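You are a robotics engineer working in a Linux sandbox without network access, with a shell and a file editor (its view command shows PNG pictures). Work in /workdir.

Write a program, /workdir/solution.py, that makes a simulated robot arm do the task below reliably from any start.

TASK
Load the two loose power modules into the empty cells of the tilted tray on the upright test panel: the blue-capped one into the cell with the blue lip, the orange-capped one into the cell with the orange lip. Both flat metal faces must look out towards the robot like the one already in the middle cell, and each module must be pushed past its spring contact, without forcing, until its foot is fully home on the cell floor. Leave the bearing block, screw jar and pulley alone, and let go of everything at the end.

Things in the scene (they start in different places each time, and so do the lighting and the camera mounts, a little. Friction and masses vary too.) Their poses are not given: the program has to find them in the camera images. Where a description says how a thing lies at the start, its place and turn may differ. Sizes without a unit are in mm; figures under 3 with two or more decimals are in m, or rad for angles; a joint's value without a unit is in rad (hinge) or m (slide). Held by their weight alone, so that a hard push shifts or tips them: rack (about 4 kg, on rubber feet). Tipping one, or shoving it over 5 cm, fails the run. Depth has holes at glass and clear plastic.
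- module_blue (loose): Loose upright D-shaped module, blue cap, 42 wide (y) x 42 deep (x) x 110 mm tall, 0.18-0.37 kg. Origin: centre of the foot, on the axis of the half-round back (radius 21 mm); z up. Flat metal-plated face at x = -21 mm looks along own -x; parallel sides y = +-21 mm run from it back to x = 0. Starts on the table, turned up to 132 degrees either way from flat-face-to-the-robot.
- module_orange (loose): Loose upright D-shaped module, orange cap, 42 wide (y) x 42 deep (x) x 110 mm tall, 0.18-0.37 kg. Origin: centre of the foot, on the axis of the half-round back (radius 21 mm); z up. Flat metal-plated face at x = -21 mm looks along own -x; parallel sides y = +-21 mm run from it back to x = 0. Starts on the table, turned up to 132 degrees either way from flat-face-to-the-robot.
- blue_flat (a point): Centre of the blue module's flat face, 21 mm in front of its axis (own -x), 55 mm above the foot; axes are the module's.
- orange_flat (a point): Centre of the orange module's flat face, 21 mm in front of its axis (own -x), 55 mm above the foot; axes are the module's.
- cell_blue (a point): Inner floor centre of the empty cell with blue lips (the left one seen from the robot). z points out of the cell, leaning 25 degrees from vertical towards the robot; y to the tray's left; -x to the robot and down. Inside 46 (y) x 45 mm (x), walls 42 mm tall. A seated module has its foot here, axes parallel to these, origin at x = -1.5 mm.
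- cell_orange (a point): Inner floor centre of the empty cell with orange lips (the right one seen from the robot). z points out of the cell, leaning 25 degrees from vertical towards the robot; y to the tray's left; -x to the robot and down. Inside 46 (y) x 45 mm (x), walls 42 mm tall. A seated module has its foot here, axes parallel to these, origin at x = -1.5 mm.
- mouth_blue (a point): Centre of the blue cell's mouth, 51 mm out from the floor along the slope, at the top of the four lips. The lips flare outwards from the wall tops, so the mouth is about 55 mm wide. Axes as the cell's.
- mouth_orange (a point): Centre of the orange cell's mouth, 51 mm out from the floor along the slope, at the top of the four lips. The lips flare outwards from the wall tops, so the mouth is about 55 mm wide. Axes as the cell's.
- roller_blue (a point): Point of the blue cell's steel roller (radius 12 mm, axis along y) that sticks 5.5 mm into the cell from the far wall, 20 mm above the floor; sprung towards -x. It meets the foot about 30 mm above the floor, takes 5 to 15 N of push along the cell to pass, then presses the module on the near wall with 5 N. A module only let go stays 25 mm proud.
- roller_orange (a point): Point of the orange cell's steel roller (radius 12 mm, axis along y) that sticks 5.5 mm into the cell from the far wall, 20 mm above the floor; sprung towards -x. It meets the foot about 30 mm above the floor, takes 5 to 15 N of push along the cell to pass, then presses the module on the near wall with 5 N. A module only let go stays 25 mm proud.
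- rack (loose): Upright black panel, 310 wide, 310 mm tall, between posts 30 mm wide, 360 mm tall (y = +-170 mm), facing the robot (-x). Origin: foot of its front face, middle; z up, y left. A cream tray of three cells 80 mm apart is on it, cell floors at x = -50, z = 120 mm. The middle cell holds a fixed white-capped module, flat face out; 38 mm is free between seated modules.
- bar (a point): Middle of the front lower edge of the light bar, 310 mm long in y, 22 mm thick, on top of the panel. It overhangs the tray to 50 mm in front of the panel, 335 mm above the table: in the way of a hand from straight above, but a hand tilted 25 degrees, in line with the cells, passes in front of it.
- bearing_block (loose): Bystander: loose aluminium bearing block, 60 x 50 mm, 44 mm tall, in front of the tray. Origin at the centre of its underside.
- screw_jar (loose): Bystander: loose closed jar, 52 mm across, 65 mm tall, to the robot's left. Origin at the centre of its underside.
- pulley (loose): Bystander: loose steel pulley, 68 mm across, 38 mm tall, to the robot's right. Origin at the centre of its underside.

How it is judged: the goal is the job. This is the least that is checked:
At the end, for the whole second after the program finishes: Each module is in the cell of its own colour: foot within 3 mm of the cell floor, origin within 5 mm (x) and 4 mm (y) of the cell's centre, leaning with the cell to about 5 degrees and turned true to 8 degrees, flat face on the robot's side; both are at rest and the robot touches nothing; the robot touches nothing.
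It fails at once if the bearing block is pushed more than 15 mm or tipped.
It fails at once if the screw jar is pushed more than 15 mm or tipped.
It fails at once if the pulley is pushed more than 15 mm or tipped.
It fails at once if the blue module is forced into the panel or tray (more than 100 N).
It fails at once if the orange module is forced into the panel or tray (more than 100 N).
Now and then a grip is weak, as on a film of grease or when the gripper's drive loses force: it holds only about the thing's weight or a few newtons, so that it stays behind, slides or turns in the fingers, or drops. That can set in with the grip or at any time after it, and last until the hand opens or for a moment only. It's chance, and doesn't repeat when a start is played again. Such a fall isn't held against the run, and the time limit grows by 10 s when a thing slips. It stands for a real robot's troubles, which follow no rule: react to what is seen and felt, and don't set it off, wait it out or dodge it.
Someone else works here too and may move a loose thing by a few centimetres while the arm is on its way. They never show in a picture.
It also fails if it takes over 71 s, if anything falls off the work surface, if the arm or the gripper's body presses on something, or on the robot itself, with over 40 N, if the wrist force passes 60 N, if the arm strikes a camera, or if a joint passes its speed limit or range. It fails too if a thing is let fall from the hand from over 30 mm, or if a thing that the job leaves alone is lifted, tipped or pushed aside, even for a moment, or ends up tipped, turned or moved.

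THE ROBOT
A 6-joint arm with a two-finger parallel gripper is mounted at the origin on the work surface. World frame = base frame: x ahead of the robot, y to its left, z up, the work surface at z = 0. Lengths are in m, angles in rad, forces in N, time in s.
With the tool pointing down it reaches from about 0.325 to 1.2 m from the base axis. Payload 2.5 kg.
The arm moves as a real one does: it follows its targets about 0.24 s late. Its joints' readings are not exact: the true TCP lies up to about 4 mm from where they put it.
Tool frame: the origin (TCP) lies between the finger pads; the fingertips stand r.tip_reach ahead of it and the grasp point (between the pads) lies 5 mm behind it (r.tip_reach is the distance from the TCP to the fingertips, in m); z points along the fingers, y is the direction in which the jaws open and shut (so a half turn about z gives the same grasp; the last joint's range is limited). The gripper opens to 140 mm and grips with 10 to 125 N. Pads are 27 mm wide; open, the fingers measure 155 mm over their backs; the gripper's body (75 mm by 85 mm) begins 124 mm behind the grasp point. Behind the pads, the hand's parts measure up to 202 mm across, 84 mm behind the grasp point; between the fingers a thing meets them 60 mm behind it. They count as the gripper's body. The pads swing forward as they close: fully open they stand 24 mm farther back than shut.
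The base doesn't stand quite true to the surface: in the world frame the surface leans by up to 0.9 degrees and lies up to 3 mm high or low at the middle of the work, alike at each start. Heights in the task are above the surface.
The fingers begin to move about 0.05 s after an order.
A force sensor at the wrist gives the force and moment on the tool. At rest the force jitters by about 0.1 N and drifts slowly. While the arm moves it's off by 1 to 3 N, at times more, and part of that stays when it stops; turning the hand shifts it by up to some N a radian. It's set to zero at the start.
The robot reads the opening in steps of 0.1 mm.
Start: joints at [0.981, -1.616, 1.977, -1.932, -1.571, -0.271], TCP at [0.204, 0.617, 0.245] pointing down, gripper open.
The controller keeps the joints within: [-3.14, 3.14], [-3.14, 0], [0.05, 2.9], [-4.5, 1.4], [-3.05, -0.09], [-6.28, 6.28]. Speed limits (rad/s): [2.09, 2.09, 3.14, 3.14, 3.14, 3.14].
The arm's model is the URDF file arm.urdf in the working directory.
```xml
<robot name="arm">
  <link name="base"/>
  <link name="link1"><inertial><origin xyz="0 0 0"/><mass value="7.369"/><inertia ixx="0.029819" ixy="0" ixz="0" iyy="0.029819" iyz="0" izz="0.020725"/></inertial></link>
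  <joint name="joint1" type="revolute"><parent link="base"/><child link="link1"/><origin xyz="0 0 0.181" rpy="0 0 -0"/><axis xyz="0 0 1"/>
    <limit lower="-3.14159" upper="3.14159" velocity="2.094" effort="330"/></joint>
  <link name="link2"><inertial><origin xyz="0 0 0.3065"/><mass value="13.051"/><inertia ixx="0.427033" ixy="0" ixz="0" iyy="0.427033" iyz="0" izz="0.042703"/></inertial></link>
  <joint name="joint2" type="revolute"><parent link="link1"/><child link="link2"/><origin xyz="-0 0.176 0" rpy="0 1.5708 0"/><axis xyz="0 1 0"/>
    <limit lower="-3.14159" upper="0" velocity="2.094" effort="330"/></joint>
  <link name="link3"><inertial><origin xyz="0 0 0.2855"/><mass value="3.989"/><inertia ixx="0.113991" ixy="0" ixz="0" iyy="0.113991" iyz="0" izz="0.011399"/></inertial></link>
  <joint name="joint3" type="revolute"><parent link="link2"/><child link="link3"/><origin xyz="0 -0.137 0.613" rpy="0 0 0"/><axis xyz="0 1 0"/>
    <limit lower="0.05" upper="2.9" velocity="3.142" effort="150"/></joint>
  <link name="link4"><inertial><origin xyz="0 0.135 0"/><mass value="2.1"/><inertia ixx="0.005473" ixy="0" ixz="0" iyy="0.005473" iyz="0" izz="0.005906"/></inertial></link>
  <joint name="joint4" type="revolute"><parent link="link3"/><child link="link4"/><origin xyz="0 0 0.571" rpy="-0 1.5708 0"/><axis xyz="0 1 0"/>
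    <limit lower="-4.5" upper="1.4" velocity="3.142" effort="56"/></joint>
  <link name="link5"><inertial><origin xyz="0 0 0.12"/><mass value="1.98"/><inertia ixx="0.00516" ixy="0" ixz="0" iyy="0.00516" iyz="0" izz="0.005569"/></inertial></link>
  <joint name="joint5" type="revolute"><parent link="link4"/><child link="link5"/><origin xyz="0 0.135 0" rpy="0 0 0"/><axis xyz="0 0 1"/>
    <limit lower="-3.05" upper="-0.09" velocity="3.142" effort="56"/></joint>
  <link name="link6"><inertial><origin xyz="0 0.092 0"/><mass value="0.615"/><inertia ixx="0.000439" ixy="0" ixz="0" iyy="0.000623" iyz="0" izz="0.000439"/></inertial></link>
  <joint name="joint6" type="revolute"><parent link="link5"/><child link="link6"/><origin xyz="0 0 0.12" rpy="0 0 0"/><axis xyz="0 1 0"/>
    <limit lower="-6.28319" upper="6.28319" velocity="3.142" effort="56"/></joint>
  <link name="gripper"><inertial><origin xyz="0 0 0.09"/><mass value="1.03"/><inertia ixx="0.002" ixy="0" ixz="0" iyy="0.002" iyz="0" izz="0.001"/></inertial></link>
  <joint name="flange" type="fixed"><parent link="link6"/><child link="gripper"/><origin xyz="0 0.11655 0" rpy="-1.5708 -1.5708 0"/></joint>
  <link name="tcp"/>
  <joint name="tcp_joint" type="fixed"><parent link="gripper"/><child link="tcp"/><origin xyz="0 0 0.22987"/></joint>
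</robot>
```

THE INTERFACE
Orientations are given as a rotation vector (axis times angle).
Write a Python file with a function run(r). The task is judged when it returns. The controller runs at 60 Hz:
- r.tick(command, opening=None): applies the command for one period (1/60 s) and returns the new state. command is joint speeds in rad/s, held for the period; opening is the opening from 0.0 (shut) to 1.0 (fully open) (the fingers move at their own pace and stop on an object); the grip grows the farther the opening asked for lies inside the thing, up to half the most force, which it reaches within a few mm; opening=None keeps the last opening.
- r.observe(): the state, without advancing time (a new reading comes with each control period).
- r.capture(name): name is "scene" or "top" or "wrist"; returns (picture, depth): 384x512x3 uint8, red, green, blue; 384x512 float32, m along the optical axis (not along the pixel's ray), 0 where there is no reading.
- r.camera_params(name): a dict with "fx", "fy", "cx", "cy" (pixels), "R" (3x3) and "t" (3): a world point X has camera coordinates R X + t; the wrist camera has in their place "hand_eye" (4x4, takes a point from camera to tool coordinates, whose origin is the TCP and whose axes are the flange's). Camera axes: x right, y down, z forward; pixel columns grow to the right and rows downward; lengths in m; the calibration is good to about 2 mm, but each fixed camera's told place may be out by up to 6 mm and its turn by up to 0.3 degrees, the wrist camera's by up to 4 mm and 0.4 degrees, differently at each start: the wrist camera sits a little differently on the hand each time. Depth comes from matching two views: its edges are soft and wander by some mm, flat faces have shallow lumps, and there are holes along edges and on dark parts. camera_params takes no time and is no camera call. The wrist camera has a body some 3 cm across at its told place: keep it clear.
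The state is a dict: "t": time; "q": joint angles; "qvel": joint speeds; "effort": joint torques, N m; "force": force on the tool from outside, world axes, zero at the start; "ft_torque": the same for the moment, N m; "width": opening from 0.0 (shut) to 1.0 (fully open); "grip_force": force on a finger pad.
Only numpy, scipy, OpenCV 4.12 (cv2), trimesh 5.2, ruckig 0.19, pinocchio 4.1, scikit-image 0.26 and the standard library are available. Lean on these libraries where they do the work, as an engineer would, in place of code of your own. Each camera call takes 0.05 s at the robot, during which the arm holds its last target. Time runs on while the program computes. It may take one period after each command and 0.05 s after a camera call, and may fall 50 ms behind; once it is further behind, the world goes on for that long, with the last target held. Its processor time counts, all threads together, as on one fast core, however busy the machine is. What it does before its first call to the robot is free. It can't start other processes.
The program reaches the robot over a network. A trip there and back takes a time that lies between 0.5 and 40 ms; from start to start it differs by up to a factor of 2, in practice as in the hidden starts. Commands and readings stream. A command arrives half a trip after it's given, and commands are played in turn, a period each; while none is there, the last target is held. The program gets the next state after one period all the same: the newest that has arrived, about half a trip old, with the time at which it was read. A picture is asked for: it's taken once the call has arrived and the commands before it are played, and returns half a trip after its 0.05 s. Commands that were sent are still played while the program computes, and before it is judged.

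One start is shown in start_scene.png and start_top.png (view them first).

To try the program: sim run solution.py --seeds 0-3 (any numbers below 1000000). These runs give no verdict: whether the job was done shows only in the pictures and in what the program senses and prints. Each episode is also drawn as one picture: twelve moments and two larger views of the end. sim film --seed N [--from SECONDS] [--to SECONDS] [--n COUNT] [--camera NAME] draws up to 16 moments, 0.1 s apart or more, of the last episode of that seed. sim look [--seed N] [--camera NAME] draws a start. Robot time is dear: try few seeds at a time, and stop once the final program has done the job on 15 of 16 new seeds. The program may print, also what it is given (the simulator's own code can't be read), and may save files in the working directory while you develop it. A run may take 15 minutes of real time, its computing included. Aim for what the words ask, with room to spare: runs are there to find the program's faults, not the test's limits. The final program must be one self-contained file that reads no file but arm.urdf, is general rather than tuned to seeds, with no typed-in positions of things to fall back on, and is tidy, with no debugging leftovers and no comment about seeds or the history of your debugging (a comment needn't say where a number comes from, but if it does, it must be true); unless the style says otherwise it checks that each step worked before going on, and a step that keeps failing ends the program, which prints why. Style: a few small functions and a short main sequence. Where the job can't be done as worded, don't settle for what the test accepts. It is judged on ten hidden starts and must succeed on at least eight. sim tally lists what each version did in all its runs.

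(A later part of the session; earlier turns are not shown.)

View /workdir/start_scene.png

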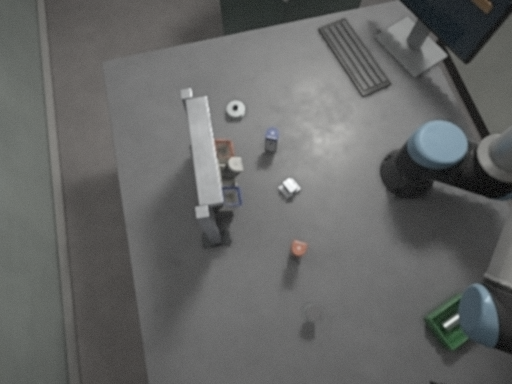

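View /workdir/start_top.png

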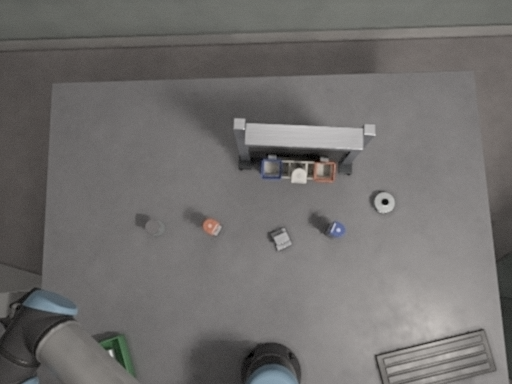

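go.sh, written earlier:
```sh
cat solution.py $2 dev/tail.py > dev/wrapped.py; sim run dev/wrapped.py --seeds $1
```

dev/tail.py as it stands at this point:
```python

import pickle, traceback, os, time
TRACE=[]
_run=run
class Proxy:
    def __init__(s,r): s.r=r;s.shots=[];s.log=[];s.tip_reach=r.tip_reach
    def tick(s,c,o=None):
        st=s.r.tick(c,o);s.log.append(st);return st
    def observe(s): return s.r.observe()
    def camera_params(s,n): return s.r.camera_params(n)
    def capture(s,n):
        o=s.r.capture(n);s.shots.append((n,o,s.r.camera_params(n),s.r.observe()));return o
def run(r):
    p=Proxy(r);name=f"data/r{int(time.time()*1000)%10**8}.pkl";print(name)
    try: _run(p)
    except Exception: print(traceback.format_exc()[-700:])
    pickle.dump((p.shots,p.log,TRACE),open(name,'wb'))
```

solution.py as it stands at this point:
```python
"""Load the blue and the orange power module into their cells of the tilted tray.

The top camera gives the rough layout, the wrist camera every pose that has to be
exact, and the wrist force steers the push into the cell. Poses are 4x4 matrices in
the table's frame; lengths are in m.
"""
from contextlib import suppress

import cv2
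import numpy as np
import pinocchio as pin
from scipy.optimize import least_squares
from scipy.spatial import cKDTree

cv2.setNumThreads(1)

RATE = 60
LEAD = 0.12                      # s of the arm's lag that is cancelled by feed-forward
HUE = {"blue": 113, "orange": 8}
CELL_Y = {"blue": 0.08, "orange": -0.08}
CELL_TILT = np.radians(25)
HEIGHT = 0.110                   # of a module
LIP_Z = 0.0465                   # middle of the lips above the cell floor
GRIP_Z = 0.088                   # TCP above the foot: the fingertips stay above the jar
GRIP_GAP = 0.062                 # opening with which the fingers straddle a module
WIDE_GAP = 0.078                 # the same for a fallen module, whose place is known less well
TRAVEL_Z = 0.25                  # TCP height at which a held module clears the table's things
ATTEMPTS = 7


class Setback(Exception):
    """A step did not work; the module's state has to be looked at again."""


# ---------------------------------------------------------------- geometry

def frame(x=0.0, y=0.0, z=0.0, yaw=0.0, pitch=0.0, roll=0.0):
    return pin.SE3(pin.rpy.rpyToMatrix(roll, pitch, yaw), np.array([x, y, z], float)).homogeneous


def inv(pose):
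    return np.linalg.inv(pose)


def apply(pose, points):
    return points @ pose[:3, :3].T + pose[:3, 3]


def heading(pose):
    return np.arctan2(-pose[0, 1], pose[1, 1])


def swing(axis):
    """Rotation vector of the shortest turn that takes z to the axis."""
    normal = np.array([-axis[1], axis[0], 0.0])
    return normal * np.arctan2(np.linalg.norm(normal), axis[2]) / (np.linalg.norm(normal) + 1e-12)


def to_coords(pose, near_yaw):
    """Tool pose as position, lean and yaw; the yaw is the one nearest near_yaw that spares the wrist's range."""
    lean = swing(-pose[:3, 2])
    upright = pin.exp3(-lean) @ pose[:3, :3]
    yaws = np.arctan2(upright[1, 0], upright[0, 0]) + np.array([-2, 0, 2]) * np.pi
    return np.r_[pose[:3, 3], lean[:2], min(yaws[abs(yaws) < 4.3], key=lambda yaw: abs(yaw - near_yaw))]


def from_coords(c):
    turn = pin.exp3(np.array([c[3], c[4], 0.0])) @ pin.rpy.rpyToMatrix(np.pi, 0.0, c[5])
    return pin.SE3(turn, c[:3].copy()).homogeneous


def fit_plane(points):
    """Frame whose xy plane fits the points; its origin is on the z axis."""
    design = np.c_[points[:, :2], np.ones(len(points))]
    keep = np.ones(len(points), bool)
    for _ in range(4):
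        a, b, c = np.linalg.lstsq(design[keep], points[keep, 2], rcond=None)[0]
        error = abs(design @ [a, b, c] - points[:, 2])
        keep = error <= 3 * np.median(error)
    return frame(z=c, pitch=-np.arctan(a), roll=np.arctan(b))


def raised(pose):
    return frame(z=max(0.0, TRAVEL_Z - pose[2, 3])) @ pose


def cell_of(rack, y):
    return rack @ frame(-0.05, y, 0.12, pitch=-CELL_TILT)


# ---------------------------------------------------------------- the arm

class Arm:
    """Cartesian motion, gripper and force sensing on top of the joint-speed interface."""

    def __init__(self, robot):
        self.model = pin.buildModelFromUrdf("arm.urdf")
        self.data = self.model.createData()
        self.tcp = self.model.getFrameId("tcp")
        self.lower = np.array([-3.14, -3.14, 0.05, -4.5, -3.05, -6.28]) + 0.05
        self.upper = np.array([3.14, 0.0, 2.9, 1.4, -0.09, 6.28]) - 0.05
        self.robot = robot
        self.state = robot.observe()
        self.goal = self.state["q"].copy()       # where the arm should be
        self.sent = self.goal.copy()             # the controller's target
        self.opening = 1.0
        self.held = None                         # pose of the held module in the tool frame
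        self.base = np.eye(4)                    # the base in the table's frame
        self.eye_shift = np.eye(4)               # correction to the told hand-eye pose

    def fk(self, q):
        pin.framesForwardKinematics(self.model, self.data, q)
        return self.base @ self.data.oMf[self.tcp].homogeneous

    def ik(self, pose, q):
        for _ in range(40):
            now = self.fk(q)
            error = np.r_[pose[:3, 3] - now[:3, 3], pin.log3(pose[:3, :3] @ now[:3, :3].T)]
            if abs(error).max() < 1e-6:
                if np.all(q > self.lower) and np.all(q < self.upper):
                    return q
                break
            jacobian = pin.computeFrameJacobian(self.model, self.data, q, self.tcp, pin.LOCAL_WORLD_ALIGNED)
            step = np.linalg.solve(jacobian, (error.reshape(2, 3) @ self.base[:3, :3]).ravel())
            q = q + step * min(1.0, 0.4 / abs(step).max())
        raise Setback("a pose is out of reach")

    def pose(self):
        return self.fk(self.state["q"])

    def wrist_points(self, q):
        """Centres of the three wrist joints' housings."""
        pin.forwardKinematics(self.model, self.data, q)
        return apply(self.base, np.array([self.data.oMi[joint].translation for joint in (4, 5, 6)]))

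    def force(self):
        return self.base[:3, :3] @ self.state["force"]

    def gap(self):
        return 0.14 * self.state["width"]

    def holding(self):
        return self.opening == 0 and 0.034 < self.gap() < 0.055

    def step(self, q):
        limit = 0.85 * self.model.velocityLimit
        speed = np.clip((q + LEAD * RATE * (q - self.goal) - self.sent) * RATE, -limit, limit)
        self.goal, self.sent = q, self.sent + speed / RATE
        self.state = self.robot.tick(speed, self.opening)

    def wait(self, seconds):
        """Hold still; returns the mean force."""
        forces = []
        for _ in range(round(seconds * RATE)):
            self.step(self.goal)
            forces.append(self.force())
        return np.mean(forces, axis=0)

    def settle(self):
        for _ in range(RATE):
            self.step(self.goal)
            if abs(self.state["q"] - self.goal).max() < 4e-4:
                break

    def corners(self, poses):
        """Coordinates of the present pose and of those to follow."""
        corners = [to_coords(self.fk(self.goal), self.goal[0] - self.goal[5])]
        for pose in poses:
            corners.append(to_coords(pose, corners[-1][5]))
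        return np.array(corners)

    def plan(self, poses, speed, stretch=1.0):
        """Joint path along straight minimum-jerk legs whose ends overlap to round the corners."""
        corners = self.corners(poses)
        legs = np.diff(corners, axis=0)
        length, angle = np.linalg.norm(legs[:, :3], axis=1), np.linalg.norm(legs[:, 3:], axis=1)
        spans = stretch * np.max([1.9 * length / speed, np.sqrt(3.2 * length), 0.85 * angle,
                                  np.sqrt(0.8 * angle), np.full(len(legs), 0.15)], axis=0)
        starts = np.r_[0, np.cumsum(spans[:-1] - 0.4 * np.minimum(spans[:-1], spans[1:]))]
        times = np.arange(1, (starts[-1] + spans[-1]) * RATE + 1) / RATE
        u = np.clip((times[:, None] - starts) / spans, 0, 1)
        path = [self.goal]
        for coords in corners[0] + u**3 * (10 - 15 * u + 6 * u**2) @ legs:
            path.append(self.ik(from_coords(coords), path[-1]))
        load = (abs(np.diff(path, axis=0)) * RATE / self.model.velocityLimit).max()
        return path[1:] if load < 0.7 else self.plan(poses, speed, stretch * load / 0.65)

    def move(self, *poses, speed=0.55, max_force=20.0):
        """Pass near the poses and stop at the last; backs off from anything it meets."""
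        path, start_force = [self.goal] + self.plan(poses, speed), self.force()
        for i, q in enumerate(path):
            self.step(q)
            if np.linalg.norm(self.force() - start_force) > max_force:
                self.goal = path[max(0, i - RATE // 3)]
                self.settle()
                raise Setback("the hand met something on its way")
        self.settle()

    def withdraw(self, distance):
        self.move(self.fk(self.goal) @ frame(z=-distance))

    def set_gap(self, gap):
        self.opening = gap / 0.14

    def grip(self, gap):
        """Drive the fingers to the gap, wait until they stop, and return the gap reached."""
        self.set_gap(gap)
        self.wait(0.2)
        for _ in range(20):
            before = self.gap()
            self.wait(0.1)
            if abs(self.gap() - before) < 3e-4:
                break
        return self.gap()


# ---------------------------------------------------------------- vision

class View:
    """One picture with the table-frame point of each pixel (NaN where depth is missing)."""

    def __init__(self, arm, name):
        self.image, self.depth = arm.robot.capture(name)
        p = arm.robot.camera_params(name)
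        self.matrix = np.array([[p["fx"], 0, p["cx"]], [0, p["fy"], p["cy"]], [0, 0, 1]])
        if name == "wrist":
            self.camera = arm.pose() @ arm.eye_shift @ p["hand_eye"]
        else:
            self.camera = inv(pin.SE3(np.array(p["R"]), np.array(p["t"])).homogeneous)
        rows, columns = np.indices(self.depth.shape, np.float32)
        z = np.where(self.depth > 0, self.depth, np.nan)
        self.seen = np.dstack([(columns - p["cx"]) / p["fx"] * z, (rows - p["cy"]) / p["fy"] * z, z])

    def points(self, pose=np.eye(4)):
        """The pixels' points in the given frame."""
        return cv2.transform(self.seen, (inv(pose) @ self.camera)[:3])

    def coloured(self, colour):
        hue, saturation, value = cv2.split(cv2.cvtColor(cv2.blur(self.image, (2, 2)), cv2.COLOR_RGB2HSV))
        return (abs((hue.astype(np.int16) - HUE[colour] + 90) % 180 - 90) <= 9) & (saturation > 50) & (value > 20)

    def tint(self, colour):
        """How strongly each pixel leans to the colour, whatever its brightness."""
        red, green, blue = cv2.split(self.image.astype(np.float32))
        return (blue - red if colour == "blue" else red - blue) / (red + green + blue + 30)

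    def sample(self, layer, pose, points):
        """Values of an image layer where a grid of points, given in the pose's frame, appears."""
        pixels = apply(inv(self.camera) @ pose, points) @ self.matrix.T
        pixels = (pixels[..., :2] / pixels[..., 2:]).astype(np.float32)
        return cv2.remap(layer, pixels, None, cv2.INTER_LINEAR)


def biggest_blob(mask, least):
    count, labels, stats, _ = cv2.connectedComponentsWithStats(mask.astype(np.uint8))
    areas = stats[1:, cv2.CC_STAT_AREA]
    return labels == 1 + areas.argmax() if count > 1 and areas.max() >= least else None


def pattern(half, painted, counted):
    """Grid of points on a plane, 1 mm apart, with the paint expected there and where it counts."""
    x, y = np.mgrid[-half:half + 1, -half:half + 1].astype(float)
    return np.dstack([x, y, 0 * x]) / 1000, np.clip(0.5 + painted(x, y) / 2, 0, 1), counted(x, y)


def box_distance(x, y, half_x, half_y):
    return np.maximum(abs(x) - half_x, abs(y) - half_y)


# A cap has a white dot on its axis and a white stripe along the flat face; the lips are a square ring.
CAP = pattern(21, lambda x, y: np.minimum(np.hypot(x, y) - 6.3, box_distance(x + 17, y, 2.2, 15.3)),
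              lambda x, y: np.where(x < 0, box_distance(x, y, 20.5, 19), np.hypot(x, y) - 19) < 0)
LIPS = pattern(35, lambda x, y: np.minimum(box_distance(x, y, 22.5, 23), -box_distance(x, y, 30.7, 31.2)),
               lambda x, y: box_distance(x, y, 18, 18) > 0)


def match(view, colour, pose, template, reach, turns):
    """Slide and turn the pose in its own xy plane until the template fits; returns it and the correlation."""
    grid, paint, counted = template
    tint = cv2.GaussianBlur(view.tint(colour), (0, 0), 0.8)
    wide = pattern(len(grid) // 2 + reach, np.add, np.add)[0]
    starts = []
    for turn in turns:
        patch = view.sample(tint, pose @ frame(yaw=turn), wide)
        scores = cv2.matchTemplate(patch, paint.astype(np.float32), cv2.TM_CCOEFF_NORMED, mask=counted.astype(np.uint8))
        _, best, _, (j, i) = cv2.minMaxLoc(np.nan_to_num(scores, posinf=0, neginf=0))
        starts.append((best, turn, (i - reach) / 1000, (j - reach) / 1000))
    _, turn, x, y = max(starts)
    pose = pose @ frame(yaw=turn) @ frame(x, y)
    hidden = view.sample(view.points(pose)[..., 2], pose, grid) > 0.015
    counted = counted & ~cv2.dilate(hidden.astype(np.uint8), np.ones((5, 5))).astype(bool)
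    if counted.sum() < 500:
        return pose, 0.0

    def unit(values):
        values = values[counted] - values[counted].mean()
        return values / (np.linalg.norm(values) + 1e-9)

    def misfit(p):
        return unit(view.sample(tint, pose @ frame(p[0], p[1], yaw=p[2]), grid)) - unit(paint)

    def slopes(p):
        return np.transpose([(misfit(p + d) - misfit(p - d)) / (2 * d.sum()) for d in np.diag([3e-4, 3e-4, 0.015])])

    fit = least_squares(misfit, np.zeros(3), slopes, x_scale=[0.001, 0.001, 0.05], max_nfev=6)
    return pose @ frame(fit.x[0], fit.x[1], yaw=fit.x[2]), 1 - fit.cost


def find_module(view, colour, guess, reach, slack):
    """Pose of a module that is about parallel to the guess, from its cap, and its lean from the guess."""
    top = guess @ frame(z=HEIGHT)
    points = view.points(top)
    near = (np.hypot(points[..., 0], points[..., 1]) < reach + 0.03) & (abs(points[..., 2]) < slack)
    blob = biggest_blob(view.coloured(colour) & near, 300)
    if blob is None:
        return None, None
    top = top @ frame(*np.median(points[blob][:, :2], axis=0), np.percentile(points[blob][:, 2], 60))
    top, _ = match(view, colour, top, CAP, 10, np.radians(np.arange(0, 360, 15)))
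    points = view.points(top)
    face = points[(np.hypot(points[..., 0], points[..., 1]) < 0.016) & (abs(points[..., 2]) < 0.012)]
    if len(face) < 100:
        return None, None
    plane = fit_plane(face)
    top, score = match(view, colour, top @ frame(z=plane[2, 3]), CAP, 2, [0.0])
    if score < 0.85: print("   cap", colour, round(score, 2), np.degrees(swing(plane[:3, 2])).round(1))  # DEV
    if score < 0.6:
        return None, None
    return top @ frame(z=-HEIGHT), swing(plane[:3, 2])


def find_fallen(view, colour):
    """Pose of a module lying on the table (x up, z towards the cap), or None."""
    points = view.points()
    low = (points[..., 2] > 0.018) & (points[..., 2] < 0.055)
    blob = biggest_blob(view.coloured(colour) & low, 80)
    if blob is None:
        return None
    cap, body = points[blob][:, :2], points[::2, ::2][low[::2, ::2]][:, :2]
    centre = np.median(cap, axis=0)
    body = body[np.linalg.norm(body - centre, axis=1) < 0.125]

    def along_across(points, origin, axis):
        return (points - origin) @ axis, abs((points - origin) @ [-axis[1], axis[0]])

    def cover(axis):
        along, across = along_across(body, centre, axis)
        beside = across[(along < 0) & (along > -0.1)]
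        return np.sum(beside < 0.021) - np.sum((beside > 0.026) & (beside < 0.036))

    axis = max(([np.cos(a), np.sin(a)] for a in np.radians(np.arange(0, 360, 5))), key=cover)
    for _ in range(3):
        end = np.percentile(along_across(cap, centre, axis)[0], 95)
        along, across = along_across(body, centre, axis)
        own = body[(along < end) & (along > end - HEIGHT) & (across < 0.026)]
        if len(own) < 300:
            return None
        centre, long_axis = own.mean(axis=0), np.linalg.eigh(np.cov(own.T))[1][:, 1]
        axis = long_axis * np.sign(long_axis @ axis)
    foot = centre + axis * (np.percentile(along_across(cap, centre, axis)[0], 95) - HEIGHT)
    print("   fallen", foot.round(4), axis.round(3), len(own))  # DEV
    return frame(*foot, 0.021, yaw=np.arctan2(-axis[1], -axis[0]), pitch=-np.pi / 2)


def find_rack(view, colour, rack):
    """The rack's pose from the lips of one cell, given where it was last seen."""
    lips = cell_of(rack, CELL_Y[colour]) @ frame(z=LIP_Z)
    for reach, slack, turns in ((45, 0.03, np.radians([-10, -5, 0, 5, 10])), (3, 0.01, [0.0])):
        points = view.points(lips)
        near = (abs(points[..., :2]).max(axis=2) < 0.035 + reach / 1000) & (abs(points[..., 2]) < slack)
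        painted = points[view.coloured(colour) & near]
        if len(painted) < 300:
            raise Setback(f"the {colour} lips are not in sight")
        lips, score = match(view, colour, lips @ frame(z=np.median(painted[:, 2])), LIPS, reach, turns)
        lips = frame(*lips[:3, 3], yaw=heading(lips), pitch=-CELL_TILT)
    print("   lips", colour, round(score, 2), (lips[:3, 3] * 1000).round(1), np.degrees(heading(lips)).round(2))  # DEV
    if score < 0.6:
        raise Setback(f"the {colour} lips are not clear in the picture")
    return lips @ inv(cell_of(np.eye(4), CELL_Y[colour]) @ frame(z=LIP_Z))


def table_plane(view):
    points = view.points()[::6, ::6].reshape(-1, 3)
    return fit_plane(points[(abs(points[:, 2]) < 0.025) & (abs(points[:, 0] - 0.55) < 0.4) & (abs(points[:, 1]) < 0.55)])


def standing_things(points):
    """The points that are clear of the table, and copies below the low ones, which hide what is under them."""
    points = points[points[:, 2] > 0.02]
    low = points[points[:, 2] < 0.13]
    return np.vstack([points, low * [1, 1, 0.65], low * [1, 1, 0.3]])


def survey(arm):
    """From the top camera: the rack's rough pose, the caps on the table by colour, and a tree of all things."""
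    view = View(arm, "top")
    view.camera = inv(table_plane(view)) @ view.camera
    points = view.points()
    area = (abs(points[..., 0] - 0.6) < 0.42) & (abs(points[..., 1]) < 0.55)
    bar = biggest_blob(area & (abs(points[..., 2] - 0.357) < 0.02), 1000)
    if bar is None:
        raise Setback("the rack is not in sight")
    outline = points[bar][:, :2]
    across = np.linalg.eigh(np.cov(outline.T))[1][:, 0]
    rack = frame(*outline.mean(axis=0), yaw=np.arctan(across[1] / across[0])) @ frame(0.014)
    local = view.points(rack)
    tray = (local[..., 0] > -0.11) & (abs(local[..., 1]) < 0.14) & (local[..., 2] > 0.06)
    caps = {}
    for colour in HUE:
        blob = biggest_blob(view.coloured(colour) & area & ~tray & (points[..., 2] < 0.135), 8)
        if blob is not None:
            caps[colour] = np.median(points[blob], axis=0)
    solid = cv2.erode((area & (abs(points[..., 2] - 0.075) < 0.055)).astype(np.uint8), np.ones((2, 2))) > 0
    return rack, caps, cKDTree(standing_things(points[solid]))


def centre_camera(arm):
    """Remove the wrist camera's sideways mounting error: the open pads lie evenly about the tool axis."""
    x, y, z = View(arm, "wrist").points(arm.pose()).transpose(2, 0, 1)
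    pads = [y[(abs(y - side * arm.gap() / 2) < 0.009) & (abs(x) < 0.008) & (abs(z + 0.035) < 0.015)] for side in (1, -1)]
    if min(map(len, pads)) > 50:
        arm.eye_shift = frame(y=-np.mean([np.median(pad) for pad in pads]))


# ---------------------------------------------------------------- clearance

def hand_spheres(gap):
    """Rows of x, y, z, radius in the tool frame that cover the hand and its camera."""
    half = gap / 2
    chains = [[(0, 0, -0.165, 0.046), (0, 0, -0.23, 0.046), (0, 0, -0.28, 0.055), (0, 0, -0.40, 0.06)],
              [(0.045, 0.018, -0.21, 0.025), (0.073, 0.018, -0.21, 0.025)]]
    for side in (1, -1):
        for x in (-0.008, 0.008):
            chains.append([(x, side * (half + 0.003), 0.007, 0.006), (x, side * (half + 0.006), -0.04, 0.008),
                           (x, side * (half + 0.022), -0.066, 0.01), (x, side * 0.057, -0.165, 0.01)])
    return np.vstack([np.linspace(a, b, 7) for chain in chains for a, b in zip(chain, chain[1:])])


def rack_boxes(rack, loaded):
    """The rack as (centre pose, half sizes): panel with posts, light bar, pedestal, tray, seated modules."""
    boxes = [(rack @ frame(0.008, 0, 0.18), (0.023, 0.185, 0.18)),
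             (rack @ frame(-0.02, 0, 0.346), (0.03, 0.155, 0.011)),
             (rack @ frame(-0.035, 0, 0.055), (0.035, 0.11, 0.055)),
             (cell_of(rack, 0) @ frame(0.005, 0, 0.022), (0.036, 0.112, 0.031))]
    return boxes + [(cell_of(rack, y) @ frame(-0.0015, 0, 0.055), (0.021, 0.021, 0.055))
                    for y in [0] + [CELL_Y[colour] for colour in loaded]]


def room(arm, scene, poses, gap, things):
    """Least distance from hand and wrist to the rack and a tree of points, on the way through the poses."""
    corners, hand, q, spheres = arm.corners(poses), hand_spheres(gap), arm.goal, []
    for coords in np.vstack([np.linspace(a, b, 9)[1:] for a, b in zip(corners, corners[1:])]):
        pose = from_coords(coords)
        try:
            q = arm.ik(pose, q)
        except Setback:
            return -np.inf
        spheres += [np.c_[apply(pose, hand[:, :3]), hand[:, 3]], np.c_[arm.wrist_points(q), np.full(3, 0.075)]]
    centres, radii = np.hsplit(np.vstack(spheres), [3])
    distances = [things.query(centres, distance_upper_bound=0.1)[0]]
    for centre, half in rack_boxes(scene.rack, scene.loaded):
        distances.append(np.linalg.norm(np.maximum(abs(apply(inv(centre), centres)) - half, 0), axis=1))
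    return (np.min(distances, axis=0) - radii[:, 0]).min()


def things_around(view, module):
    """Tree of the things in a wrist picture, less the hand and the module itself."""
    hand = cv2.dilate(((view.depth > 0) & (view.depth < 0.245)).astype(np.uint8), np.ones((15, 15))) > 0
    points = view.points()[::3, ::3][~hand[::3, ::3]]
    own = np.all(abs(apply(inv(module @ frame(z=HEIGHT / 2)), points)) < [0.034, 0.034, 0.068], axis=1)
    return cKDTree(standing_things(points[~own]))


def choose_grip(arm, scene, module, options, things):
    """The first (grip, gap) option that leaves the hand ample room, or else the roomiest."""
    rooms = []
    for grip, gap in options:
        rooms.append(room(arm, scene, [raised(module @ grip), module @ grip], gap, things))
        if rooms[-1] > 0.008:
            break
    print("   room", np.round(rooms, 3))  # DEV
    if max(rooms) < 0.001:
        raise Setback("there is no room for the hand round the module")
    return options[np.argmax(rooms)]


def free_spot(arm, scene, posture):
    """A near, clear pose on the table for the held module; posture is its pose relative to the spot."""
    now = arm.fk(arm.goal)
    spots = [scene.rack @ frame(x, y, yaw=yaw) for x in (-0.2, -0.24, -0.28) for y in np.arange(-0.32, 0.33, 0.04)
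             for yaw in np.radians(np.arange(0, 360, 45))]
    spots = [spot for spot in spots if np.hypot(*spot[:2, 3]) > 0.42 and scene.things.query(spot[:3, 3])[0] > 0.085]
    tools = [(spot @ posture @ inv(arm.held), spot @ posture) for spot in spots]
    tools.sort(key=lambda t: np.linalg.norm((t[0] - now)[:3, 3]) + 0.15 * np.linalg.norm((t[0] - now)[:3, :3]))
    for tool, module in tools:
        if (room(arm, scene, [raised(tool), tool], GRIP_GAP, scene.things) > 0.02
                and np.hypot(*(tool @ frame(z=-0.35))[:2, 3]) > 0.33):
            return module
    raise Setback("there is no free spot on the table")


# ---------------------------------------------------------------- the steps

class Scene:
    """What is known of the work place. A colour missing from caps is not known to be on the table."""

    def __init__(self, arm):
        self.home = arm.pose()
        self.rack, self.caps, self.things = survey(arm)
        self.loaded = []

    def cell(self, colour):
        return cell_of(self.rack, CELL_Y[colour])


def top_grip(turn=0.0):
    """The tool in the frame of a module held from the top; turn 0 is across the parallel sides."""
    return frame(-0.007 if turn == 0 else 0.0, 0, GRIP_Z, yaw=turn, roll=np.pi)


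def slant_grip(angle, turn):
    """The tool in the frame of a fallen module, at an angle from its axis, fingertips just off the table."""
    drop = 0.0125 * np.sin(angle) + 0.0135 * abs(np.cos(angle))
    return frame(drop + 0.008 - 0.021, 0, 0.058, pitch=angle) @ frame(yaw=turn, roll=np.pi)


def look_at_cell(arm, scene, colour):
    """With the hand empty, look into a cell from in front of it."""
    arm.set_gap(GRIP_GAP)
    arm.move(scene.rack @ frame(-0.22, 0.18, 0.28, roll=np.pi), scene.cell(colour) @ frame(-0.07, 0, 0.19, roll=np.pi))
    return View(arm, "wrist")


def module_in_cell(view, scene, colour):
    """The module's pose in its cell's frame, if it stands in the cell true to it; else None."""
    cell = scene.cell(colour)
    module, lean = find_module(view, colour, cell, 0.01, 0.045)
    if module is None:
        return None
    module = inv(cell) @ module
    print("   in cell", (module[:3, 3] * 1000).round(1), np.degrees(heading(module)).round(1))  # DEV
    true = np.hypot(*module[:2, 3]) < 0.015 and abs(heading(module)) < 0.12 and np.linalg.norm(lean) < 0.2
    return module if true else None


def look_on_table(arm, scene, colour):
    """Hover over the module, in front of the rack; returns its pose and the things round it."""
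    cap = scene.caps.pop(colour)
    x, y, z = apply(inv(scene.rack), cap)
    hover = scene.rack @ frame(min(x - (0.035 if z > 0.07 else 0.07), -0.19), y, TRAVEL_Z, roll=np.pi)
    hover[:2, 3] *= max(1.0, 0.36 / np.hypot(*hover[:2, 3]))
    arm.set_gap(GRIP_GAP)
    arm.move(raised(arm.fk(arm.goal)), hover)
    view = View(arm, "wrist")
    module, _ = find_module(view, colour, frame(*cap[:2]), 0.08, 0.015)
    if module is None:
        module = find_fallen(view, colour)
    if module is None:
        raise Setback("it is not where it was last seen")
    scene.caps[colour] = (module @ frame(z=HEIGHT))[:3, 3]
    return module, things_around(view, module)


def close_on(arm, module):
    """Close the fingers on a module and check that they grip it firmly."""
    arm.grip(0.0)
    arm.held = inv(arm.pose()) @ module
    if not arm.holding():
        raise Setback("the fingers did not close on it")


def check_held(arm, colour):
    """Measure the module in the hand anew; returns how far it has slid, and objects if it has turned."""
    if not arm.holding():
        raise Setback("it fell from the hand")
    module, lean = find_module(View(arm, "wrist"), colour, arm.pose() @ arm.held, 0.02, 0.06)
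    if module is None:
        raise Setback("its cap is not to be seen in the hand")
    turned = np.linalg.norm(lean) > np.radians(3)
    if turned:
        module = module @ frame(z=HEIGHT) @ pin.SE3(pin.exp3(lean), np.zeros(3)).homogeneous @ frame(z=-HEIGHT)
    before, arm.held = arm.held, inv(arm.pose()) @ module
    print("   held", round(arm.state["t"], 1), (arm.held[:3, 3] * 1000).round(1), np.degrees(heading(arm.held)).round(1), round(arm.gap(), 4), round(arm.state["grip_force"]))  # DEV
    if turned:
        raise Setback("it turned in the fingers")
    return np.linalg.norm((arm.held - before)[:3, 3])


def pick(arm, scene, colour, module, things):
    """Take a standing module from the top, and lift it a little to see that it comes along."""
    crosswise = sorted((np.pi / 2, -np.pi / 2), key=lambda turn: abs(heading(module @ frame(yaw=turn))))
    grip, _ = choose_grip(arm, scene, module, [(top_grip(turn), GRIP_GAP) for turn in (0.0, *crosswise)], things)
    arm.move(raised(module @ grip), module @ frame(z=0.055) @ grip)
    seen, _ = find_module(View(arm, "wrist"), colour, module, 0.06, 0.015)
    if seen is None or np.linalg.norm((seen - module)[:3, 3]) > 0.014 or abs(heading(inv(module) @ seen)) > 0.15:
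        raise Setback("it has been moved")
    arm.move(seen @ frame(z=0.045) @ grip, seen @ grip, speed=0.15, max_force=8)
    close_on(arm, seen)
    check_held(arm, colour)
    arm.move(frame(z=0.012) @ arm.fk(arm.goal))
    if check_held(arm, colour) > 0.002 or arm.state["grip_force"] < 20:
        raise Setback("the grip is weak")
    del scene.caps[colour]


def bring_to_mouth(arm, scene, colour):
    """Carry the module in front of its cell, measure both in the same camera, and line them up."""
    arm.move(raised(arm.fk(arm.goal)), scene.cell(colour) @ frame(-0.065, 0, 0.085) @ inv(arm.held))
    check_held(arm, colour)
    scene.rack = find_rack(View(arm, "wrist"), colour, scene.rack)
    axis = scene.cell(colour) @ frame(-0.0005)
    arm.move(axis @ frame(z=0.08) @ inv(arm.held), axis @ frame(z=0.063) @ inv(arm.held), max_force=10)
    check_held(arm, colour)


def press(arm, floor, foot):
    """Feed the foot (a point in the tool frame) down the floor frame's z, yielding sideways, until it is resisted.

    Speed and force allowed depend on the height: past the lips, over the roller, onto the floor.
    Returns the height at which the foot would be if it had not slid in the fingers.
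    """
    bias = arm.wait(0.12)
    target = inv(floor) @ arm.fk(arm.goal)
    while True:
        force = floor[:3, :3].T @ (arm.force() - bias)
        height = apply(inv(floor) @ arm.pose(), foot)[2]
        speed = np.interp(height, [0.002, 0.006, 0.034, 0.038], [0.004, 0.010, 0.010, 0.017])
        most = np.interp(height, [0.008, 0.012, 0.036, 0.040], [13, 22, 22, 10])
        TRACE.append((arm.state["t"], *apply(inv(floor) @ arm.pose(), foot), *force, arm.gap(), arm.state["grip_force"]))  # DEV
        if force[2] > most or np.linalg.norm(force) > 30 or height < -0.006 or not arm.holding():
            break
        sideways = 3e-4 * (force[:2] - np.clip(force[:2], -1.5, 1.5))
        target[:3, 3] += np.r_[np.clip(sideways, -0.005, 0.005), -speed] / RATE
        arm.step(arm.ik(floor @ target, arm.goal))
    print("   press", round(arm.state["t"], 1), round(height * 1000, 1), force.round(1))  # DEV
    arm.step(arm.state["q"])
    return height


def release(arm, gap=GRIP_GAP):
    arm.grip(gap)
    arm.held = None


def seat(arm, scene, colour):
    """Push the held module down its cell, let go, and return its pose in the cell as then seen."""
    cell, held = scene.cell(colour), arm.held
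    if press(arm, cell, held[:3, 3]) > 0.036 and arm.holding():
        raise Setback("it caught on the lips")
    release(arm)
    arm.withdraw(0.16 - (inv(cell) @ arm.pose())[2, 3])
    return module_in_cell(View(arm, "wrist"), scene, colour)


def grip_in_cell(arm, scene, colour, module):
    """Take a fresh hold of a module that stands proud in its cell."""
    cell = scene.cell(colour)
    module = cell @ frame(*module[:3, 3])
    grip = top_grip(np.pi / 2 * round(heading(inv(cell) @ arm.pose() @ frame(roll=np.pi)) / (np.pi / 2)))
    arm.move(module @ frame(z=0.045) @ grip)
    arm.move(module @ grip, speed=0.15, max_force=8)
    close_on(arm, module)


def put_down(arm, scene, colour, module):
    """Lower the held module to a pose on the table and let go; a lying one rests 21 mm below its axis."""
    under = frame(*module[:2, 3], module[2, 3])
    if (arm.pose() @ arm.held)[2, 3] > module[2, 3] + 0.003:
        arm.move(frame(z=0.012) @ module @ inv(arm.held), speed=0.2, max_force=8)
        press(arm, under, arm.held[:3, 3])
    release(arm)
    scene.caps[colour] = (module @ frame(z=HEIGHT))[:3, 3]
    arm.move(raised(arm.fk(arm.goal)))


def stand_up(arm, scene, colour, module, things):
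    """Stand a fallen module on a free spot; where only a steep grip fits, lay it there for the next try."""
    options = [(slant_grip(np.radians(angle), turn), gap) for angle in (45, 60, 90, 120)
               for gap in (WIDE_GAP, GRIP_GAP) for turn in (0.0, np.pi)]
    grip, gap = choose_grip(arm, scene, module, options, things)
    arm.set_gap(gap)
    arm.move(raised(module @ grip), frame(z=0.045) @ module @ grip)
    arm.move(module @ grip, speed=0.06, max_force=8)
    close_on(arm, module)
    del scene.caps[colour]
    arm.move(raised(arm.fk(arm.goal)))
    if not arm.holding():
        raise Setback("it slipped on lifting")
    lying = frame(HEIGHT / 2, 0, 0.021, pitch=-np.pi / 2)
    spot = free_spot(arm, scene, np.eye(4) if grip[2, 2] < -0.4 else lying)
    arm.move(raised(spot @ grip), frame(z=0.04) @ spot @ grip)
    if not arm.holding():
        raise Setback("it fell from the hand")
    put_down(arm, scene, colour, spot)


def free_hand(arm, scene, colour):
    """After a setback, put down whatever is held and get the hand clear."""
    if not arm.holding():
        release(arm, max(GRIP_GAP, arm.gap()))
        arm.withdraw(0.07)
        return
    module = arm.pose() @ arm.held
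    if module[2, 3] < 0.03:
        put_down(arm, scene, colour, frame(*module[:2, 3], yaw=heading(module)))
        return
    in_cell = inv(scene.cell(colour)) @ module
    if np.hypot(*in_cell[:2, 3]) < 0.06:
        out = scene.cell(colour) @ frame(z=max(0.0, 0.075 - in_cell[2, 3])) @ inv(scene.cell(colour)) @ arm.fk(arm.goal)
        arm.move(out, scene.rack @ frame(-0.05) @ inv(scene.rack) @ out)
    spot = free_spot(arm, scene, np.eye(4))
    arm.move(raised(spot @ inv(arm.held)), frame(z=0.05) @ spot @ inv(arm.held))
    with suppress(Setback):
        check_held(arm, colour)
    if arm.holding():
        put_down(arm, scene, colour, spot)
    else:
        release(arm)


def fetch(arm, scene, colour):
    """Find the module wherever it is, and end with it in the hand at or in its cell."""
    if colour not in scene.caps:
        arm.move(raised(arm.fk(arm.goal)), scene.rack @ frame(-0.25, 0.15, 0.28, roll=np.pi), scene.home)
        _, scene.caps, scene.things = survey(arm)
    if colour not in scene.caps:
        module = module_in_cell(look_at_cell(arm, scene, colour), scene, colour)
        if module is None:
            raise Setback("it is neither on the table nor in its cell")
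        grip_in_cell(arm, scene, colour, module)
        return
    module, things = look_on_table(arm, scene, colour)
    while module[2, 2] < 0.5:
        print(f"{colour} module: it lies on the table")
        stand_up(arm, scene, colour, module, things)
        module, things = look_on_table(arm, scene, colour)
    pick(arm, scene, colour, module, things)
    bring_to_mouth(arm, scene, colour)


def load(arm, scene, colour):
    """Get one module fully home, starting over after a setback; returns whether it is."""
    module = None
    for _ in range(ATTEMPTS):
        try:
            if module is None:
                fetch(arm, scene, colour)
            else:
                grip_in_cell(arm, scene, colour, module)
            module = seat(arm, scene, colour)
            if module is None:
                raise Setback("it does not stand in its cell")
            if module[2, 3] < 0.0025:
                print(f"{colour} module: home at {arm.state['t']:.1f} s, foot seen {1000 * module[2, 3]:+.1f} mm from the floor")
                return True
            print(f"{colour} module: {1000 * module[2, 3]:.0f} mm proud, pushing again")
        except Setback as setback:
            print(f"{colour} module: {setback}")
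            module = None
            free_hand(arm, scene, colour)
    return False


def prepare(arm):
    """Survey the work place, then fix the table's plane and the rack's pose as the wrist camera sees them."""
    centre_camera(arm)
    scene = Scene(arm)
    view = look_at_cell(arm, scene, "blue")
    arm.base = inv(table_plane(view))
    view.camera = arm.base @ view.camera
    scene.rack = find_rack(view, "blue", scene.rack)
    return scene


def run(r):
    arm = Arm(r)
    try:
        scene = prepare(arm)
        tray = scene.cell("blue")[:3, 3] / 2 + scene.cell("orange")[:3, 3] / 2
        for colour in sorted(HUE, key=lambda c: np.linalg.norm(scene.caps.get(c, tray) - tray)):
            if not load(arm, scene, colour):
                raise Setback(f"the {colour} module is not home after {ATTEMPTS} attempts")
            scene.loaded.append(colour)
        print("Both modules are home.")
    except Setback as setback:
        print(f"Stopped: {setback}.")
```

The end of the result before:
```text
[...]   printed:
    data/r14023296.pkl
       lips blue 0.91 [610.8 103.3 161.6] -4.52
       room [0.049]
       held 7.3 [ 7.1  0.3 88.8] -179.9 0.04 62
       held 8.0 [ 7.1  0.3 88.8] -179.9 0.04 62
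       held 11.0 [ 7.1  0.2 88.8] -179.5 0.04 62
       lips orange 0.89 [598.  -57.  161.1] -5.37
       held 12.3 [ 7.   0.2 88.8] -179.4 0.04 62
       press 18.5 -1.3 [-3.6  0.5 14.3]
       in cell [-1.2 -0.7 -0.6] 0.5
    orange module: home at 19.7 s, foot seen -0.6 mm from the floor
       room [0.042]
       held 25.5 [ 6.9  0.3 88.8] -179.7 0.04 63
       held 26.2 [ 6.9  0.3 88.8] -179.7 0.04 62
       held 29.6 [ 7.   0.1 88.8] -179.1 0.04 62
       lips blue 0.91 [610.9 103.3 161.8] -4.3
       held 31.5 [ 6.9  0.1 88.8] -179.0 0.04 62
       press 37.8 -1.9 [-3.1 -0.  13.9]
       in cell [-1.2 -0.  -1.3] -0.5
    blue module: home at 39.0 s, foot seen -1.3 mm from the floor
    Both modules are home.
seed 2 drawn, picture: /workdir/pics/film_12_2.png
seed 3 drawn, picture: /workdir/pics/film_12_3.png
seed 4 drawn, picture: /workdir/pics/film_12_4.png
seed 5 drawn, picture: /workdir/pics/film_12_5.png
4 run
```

```bash
cd /workdir; python3 - <<'E'
s=open('solution.py').read()
def between(a,b,new):
    global s
    i=s.index(a);j=s.index(b,i) if b else len(s)
    s=s[:i]+new+s[j:]
between('    module, things = look_on_table(arm, scene, colour)\n    while','def prepare','''    for _ in range(3):
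        module, things = look_on_table(arm, scene, colour)
        if module[2, 2] > 0.5:
            pick(arm, scene, colour, module, things)
            bring_to_mouth(arm, scene, colour)
            return
        print(f"{colour} module: it lies on the table")
        stand_up(arm, scene, colour, module, things)
    raise Setback("it does not stay upright")


def load(arm, scene, colour):
    """Get one module fully home, starting over after a setback; returns whether it is."""
    module = None
    for attempt in range(ATTEMPTS):
        try:
            if module is not None:
                grip_in_cell(arm, scene, colour, module)
            else:
                if attempt:
                    free_hand(arm, scene, colour)
                fetch(arm, scene, colour)
            module = seat(arm, scene, colour)
        except Setback as setback:
            print(f"{colour} module: {setback}")
            module = None
            continue
        print(f"{colour} module: foot seen {1000 * module[2, 3]:+.1f} mm from the cell floor at {arm.state['t']:.1f} s")
        if module[2, 3] < 0.0025:
            return True
    return False


''')
s=s.replace('''    return module_in_cell(View(arm, "wrist"), scene, colour)


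def grip''','''    return module_in_cell(View(arm, "wrist"), scene, colour)


def grip''')
between('def module_in_cell','def look_on_table','''def module_in_cell(view, scene, colour):
    """The pose, in its cell's frame, of a module that stands in the cell and true to it."""
    cell = scene.cell(colour)
    module, lean = find_module(view, colour, cell, 0.01, 0.045)
    if module is None:
        raise Setback("it is not to be seen in its cell")
    module = inv(cell) @ module
    print("   in cell", (module[:3, 3] * 1000).round(1), np.degrees(heading(module)).round(1))  # DEV
    if np.hypot(*module[:2, 3]) > 0.015 or abs(heading(module)) > 0.12 or np.linalg.norm(lean) > 0.2:
        raise Setback("it sits askew in its cell")
    return module


''')
between('        module = module_in_cell(look_at_cell','        return\n','''        grip_in_cell(arm, scene, colour, module_in_cell(look_at_cell(arm, scene, colour), scene, colour))
''')
s=s.replace('''    """Lower the held module to a pose on the table and let go; a lying one rests 21 mm below its axis."""
    under = frame(*module[:2, 3], module[2, 3])
''','''    """Lower the held module to a pose on the table, let go and rise."""
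''').replace("press(arm, under,","press(arm, frame(*module[:3, 3]),")
open('solution.py','w').write(s)
E
sed -i 's/int(time.time()\*1000)%10\*\*8/os.urandom(3).hex()/' dev/tail.py
cat > dev/topple.py <<'E'

_btm=bring_to_mouth;_done=[]
def bring_to_mouth(arm,scene,colour):
    if _done: return _btm(arm,scene,colour)
    _done.append(1)
    m=arm.pose()@arm.held
    k=CASES[min(CASES,key=lambda y:abs(y-scene.rack[1,3]))] if isinstance(CASES,dict) else CASES
    x,y,yaw,pitch,roll=k
    tgt=scene.rack@frame(x,y,0.022,yaw=np.radians(yaw),pitch=np.radians(pitch),roll=np.radians(roll))@inv(arm.held)
    arm.move(raised(arm.fk(arm.goal)),raised(tgt),tgt)
    arm.grip(0.1);arm.wait(.4);print('TOPPLED',k,arm.state['t'])
    raise Setback('test')
E
for c in "4 (-0.17,-0.12,0,-35,0)" "5 (-0.2,-0.14,70,35,0)"; do set -- $c; (cat dev/topple.py; echo "CASES=$2") > dev/inj.py; sh dev/go.sh $1 dev/inj.py; done
```

```text
seed 4: stopped at 71.00 s: out of time (71.0 s, 1.13 s of it while the program computed)
  peaks (forces smoothed over 0.04 s; joint_speed as a share of its limit): {'wrist_N': 17.26, 'joint_speed': 0.67}
  printed:
    data/rf13df4.pkl
       lips blue 0.87 [650.9  78.6 162.1] -8.35
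       room [0.076]
       held 7.0 [ 6.9  0.2 88.7] -179.9 0.0402 63
       held 7.7 [ 6.9  0.2 88.7] -179.8 0.0402 62
    TOPPLED (-0.17, -0.12, 0, -35, 0) 10.7833
    orange module: test
       fallen [ 0.5183 -0.0964] [-0.999  0.039] 1160
    orange module: it lies on the table
       room [ -inf  -inf  -inf  -inf  -inf  -inf  -inf  -inf 0.053]
       press 29.6 -0.2 [-2.8  2.  14.1]
       fallen [ 0.4924 -0.2213] [-0.989  0.147] 1009
    orange module: it lies on the table
       room [-inf -inf -inf -inf 0.15]
       press 43.0 -5.1 [ 1.3  0.5 13.7]
       room [0.05]
       held 48.5 [ 6.9  0.2 88.7] -179.9 0.0402 63
       held 49.2 [ 6.9  0.2 88.7] -179.9 0.0402 62
       held 51.1 [ 6.9  0.3 88.7] 179.8 0.0402 62
       lips orange 0.91 [625.1 -80.2 161.6] -9.63
       held 52.4 [ 7.   0.3 88.7] 180.0 0.0402 62
       press 58.5 -0.8 [-5.2  0.4 14.2]
       in cell [-1.8 -0.3 -0.4] 1.3
    orange module: foot seen -0.4 mm from the cell floor at 59.6 s
       room [0.049]
       held 64.7 [ 7.   0.3 88.7] -179.7 0.0402 63
       held 65.4 [ 7.   0.3 88.7] -179.6 0.0402 62
       held 67.9 [ 7.1  0.3 88.7] -179.9 0.0402 62
       lips blue 0.9 [650.9  78.3 162.6] -8.03
       held 69.2 [ 7.   0.3 88.7] -179.8 0.0402 62
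seed 4 drawn, picture: /workdir/pics/film_13_4.png
1 run
seed 5: stopped at 81.00 s: out of time (81.0 s, 1.3 s of it while the program computed)
  peaks (forces smoothed over 0.04 s; joint_speed as a share of its limit): {'wrist_N': 25.85, 'joint_speed': 0.69}
  printed:
    data/r7c6383.pkl
       lips blue 0.91 [610.8 103.3 161.6] -4.52
       room [0.049]
       held 7.3 [ 7.1  0.3 88.8] -179.9 0.04 62
       held 8.0 [ 7.1  0.3 88.8] -179.9 0.04 62
    TOPPLED (-0.2, -0.14, 70, 35, 0) 12.7583
    orange module: test
       fallen [ 0.4753 -0.0928] [0.422 0.906] 1149
    orange module: it lies on the table
       room [-0.042 -0.042 -0.042 -0.042 -0.029 -0.029 -0.029 -0.029  0.001 -0.002
      0.004 -0.002  0.014]
       press 29.4 0.9 [-3.3 -0.4 14.3]
       fallen [0.5247 0.0929] [0.086 0.996] 1283
    orange module: it lies on the table
       room [0.008]
       press 43.9 -1.8 [-3.2 -0.2 13.8]
       room [0.064]
       held 52.2 [ 7.3  0.2 88.7] -179.5 0.04 62
       held 52.9 [ 7.3  0.2 88.6] -179.7 0.0408 35
       held 57.4 [ 1.2  0.3 90.3] -179.7 0.0398 68
    orange module: it turned in the fingers
       held 59.1 [ 1.4  0.3 90.2] -179.4 0.0398 68
       press 62.9 -3.7 [ 0.   2.5 13.1]
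       room [0.059]
       held 67.8 [ 6.7  0.1 88.8] -179.6 0.04 62
       held 68.4 [ 6.7  0.1 88.8] -179.7 0.04 62
       held 70.2 [ 6.8  0.1 88.8] -179.8 0.04 62
       lips orange 0.89 [605.6 -58.  160.8] -4.44
       held 71.5 [ 6.7  0.1 88.9] -179.8 0.04 62
       press 77.7 -1.1 [-3.6  0.9 13.1]
       in cell [-1.1 -0.6 -0.5] 0.3
    orange module: foot seen -0.5 mm from the cell floor at 78.9 s
       room [0.057]
seed 5 drawn, picture: /workdir/pics/film_14_5.png
1 run
```

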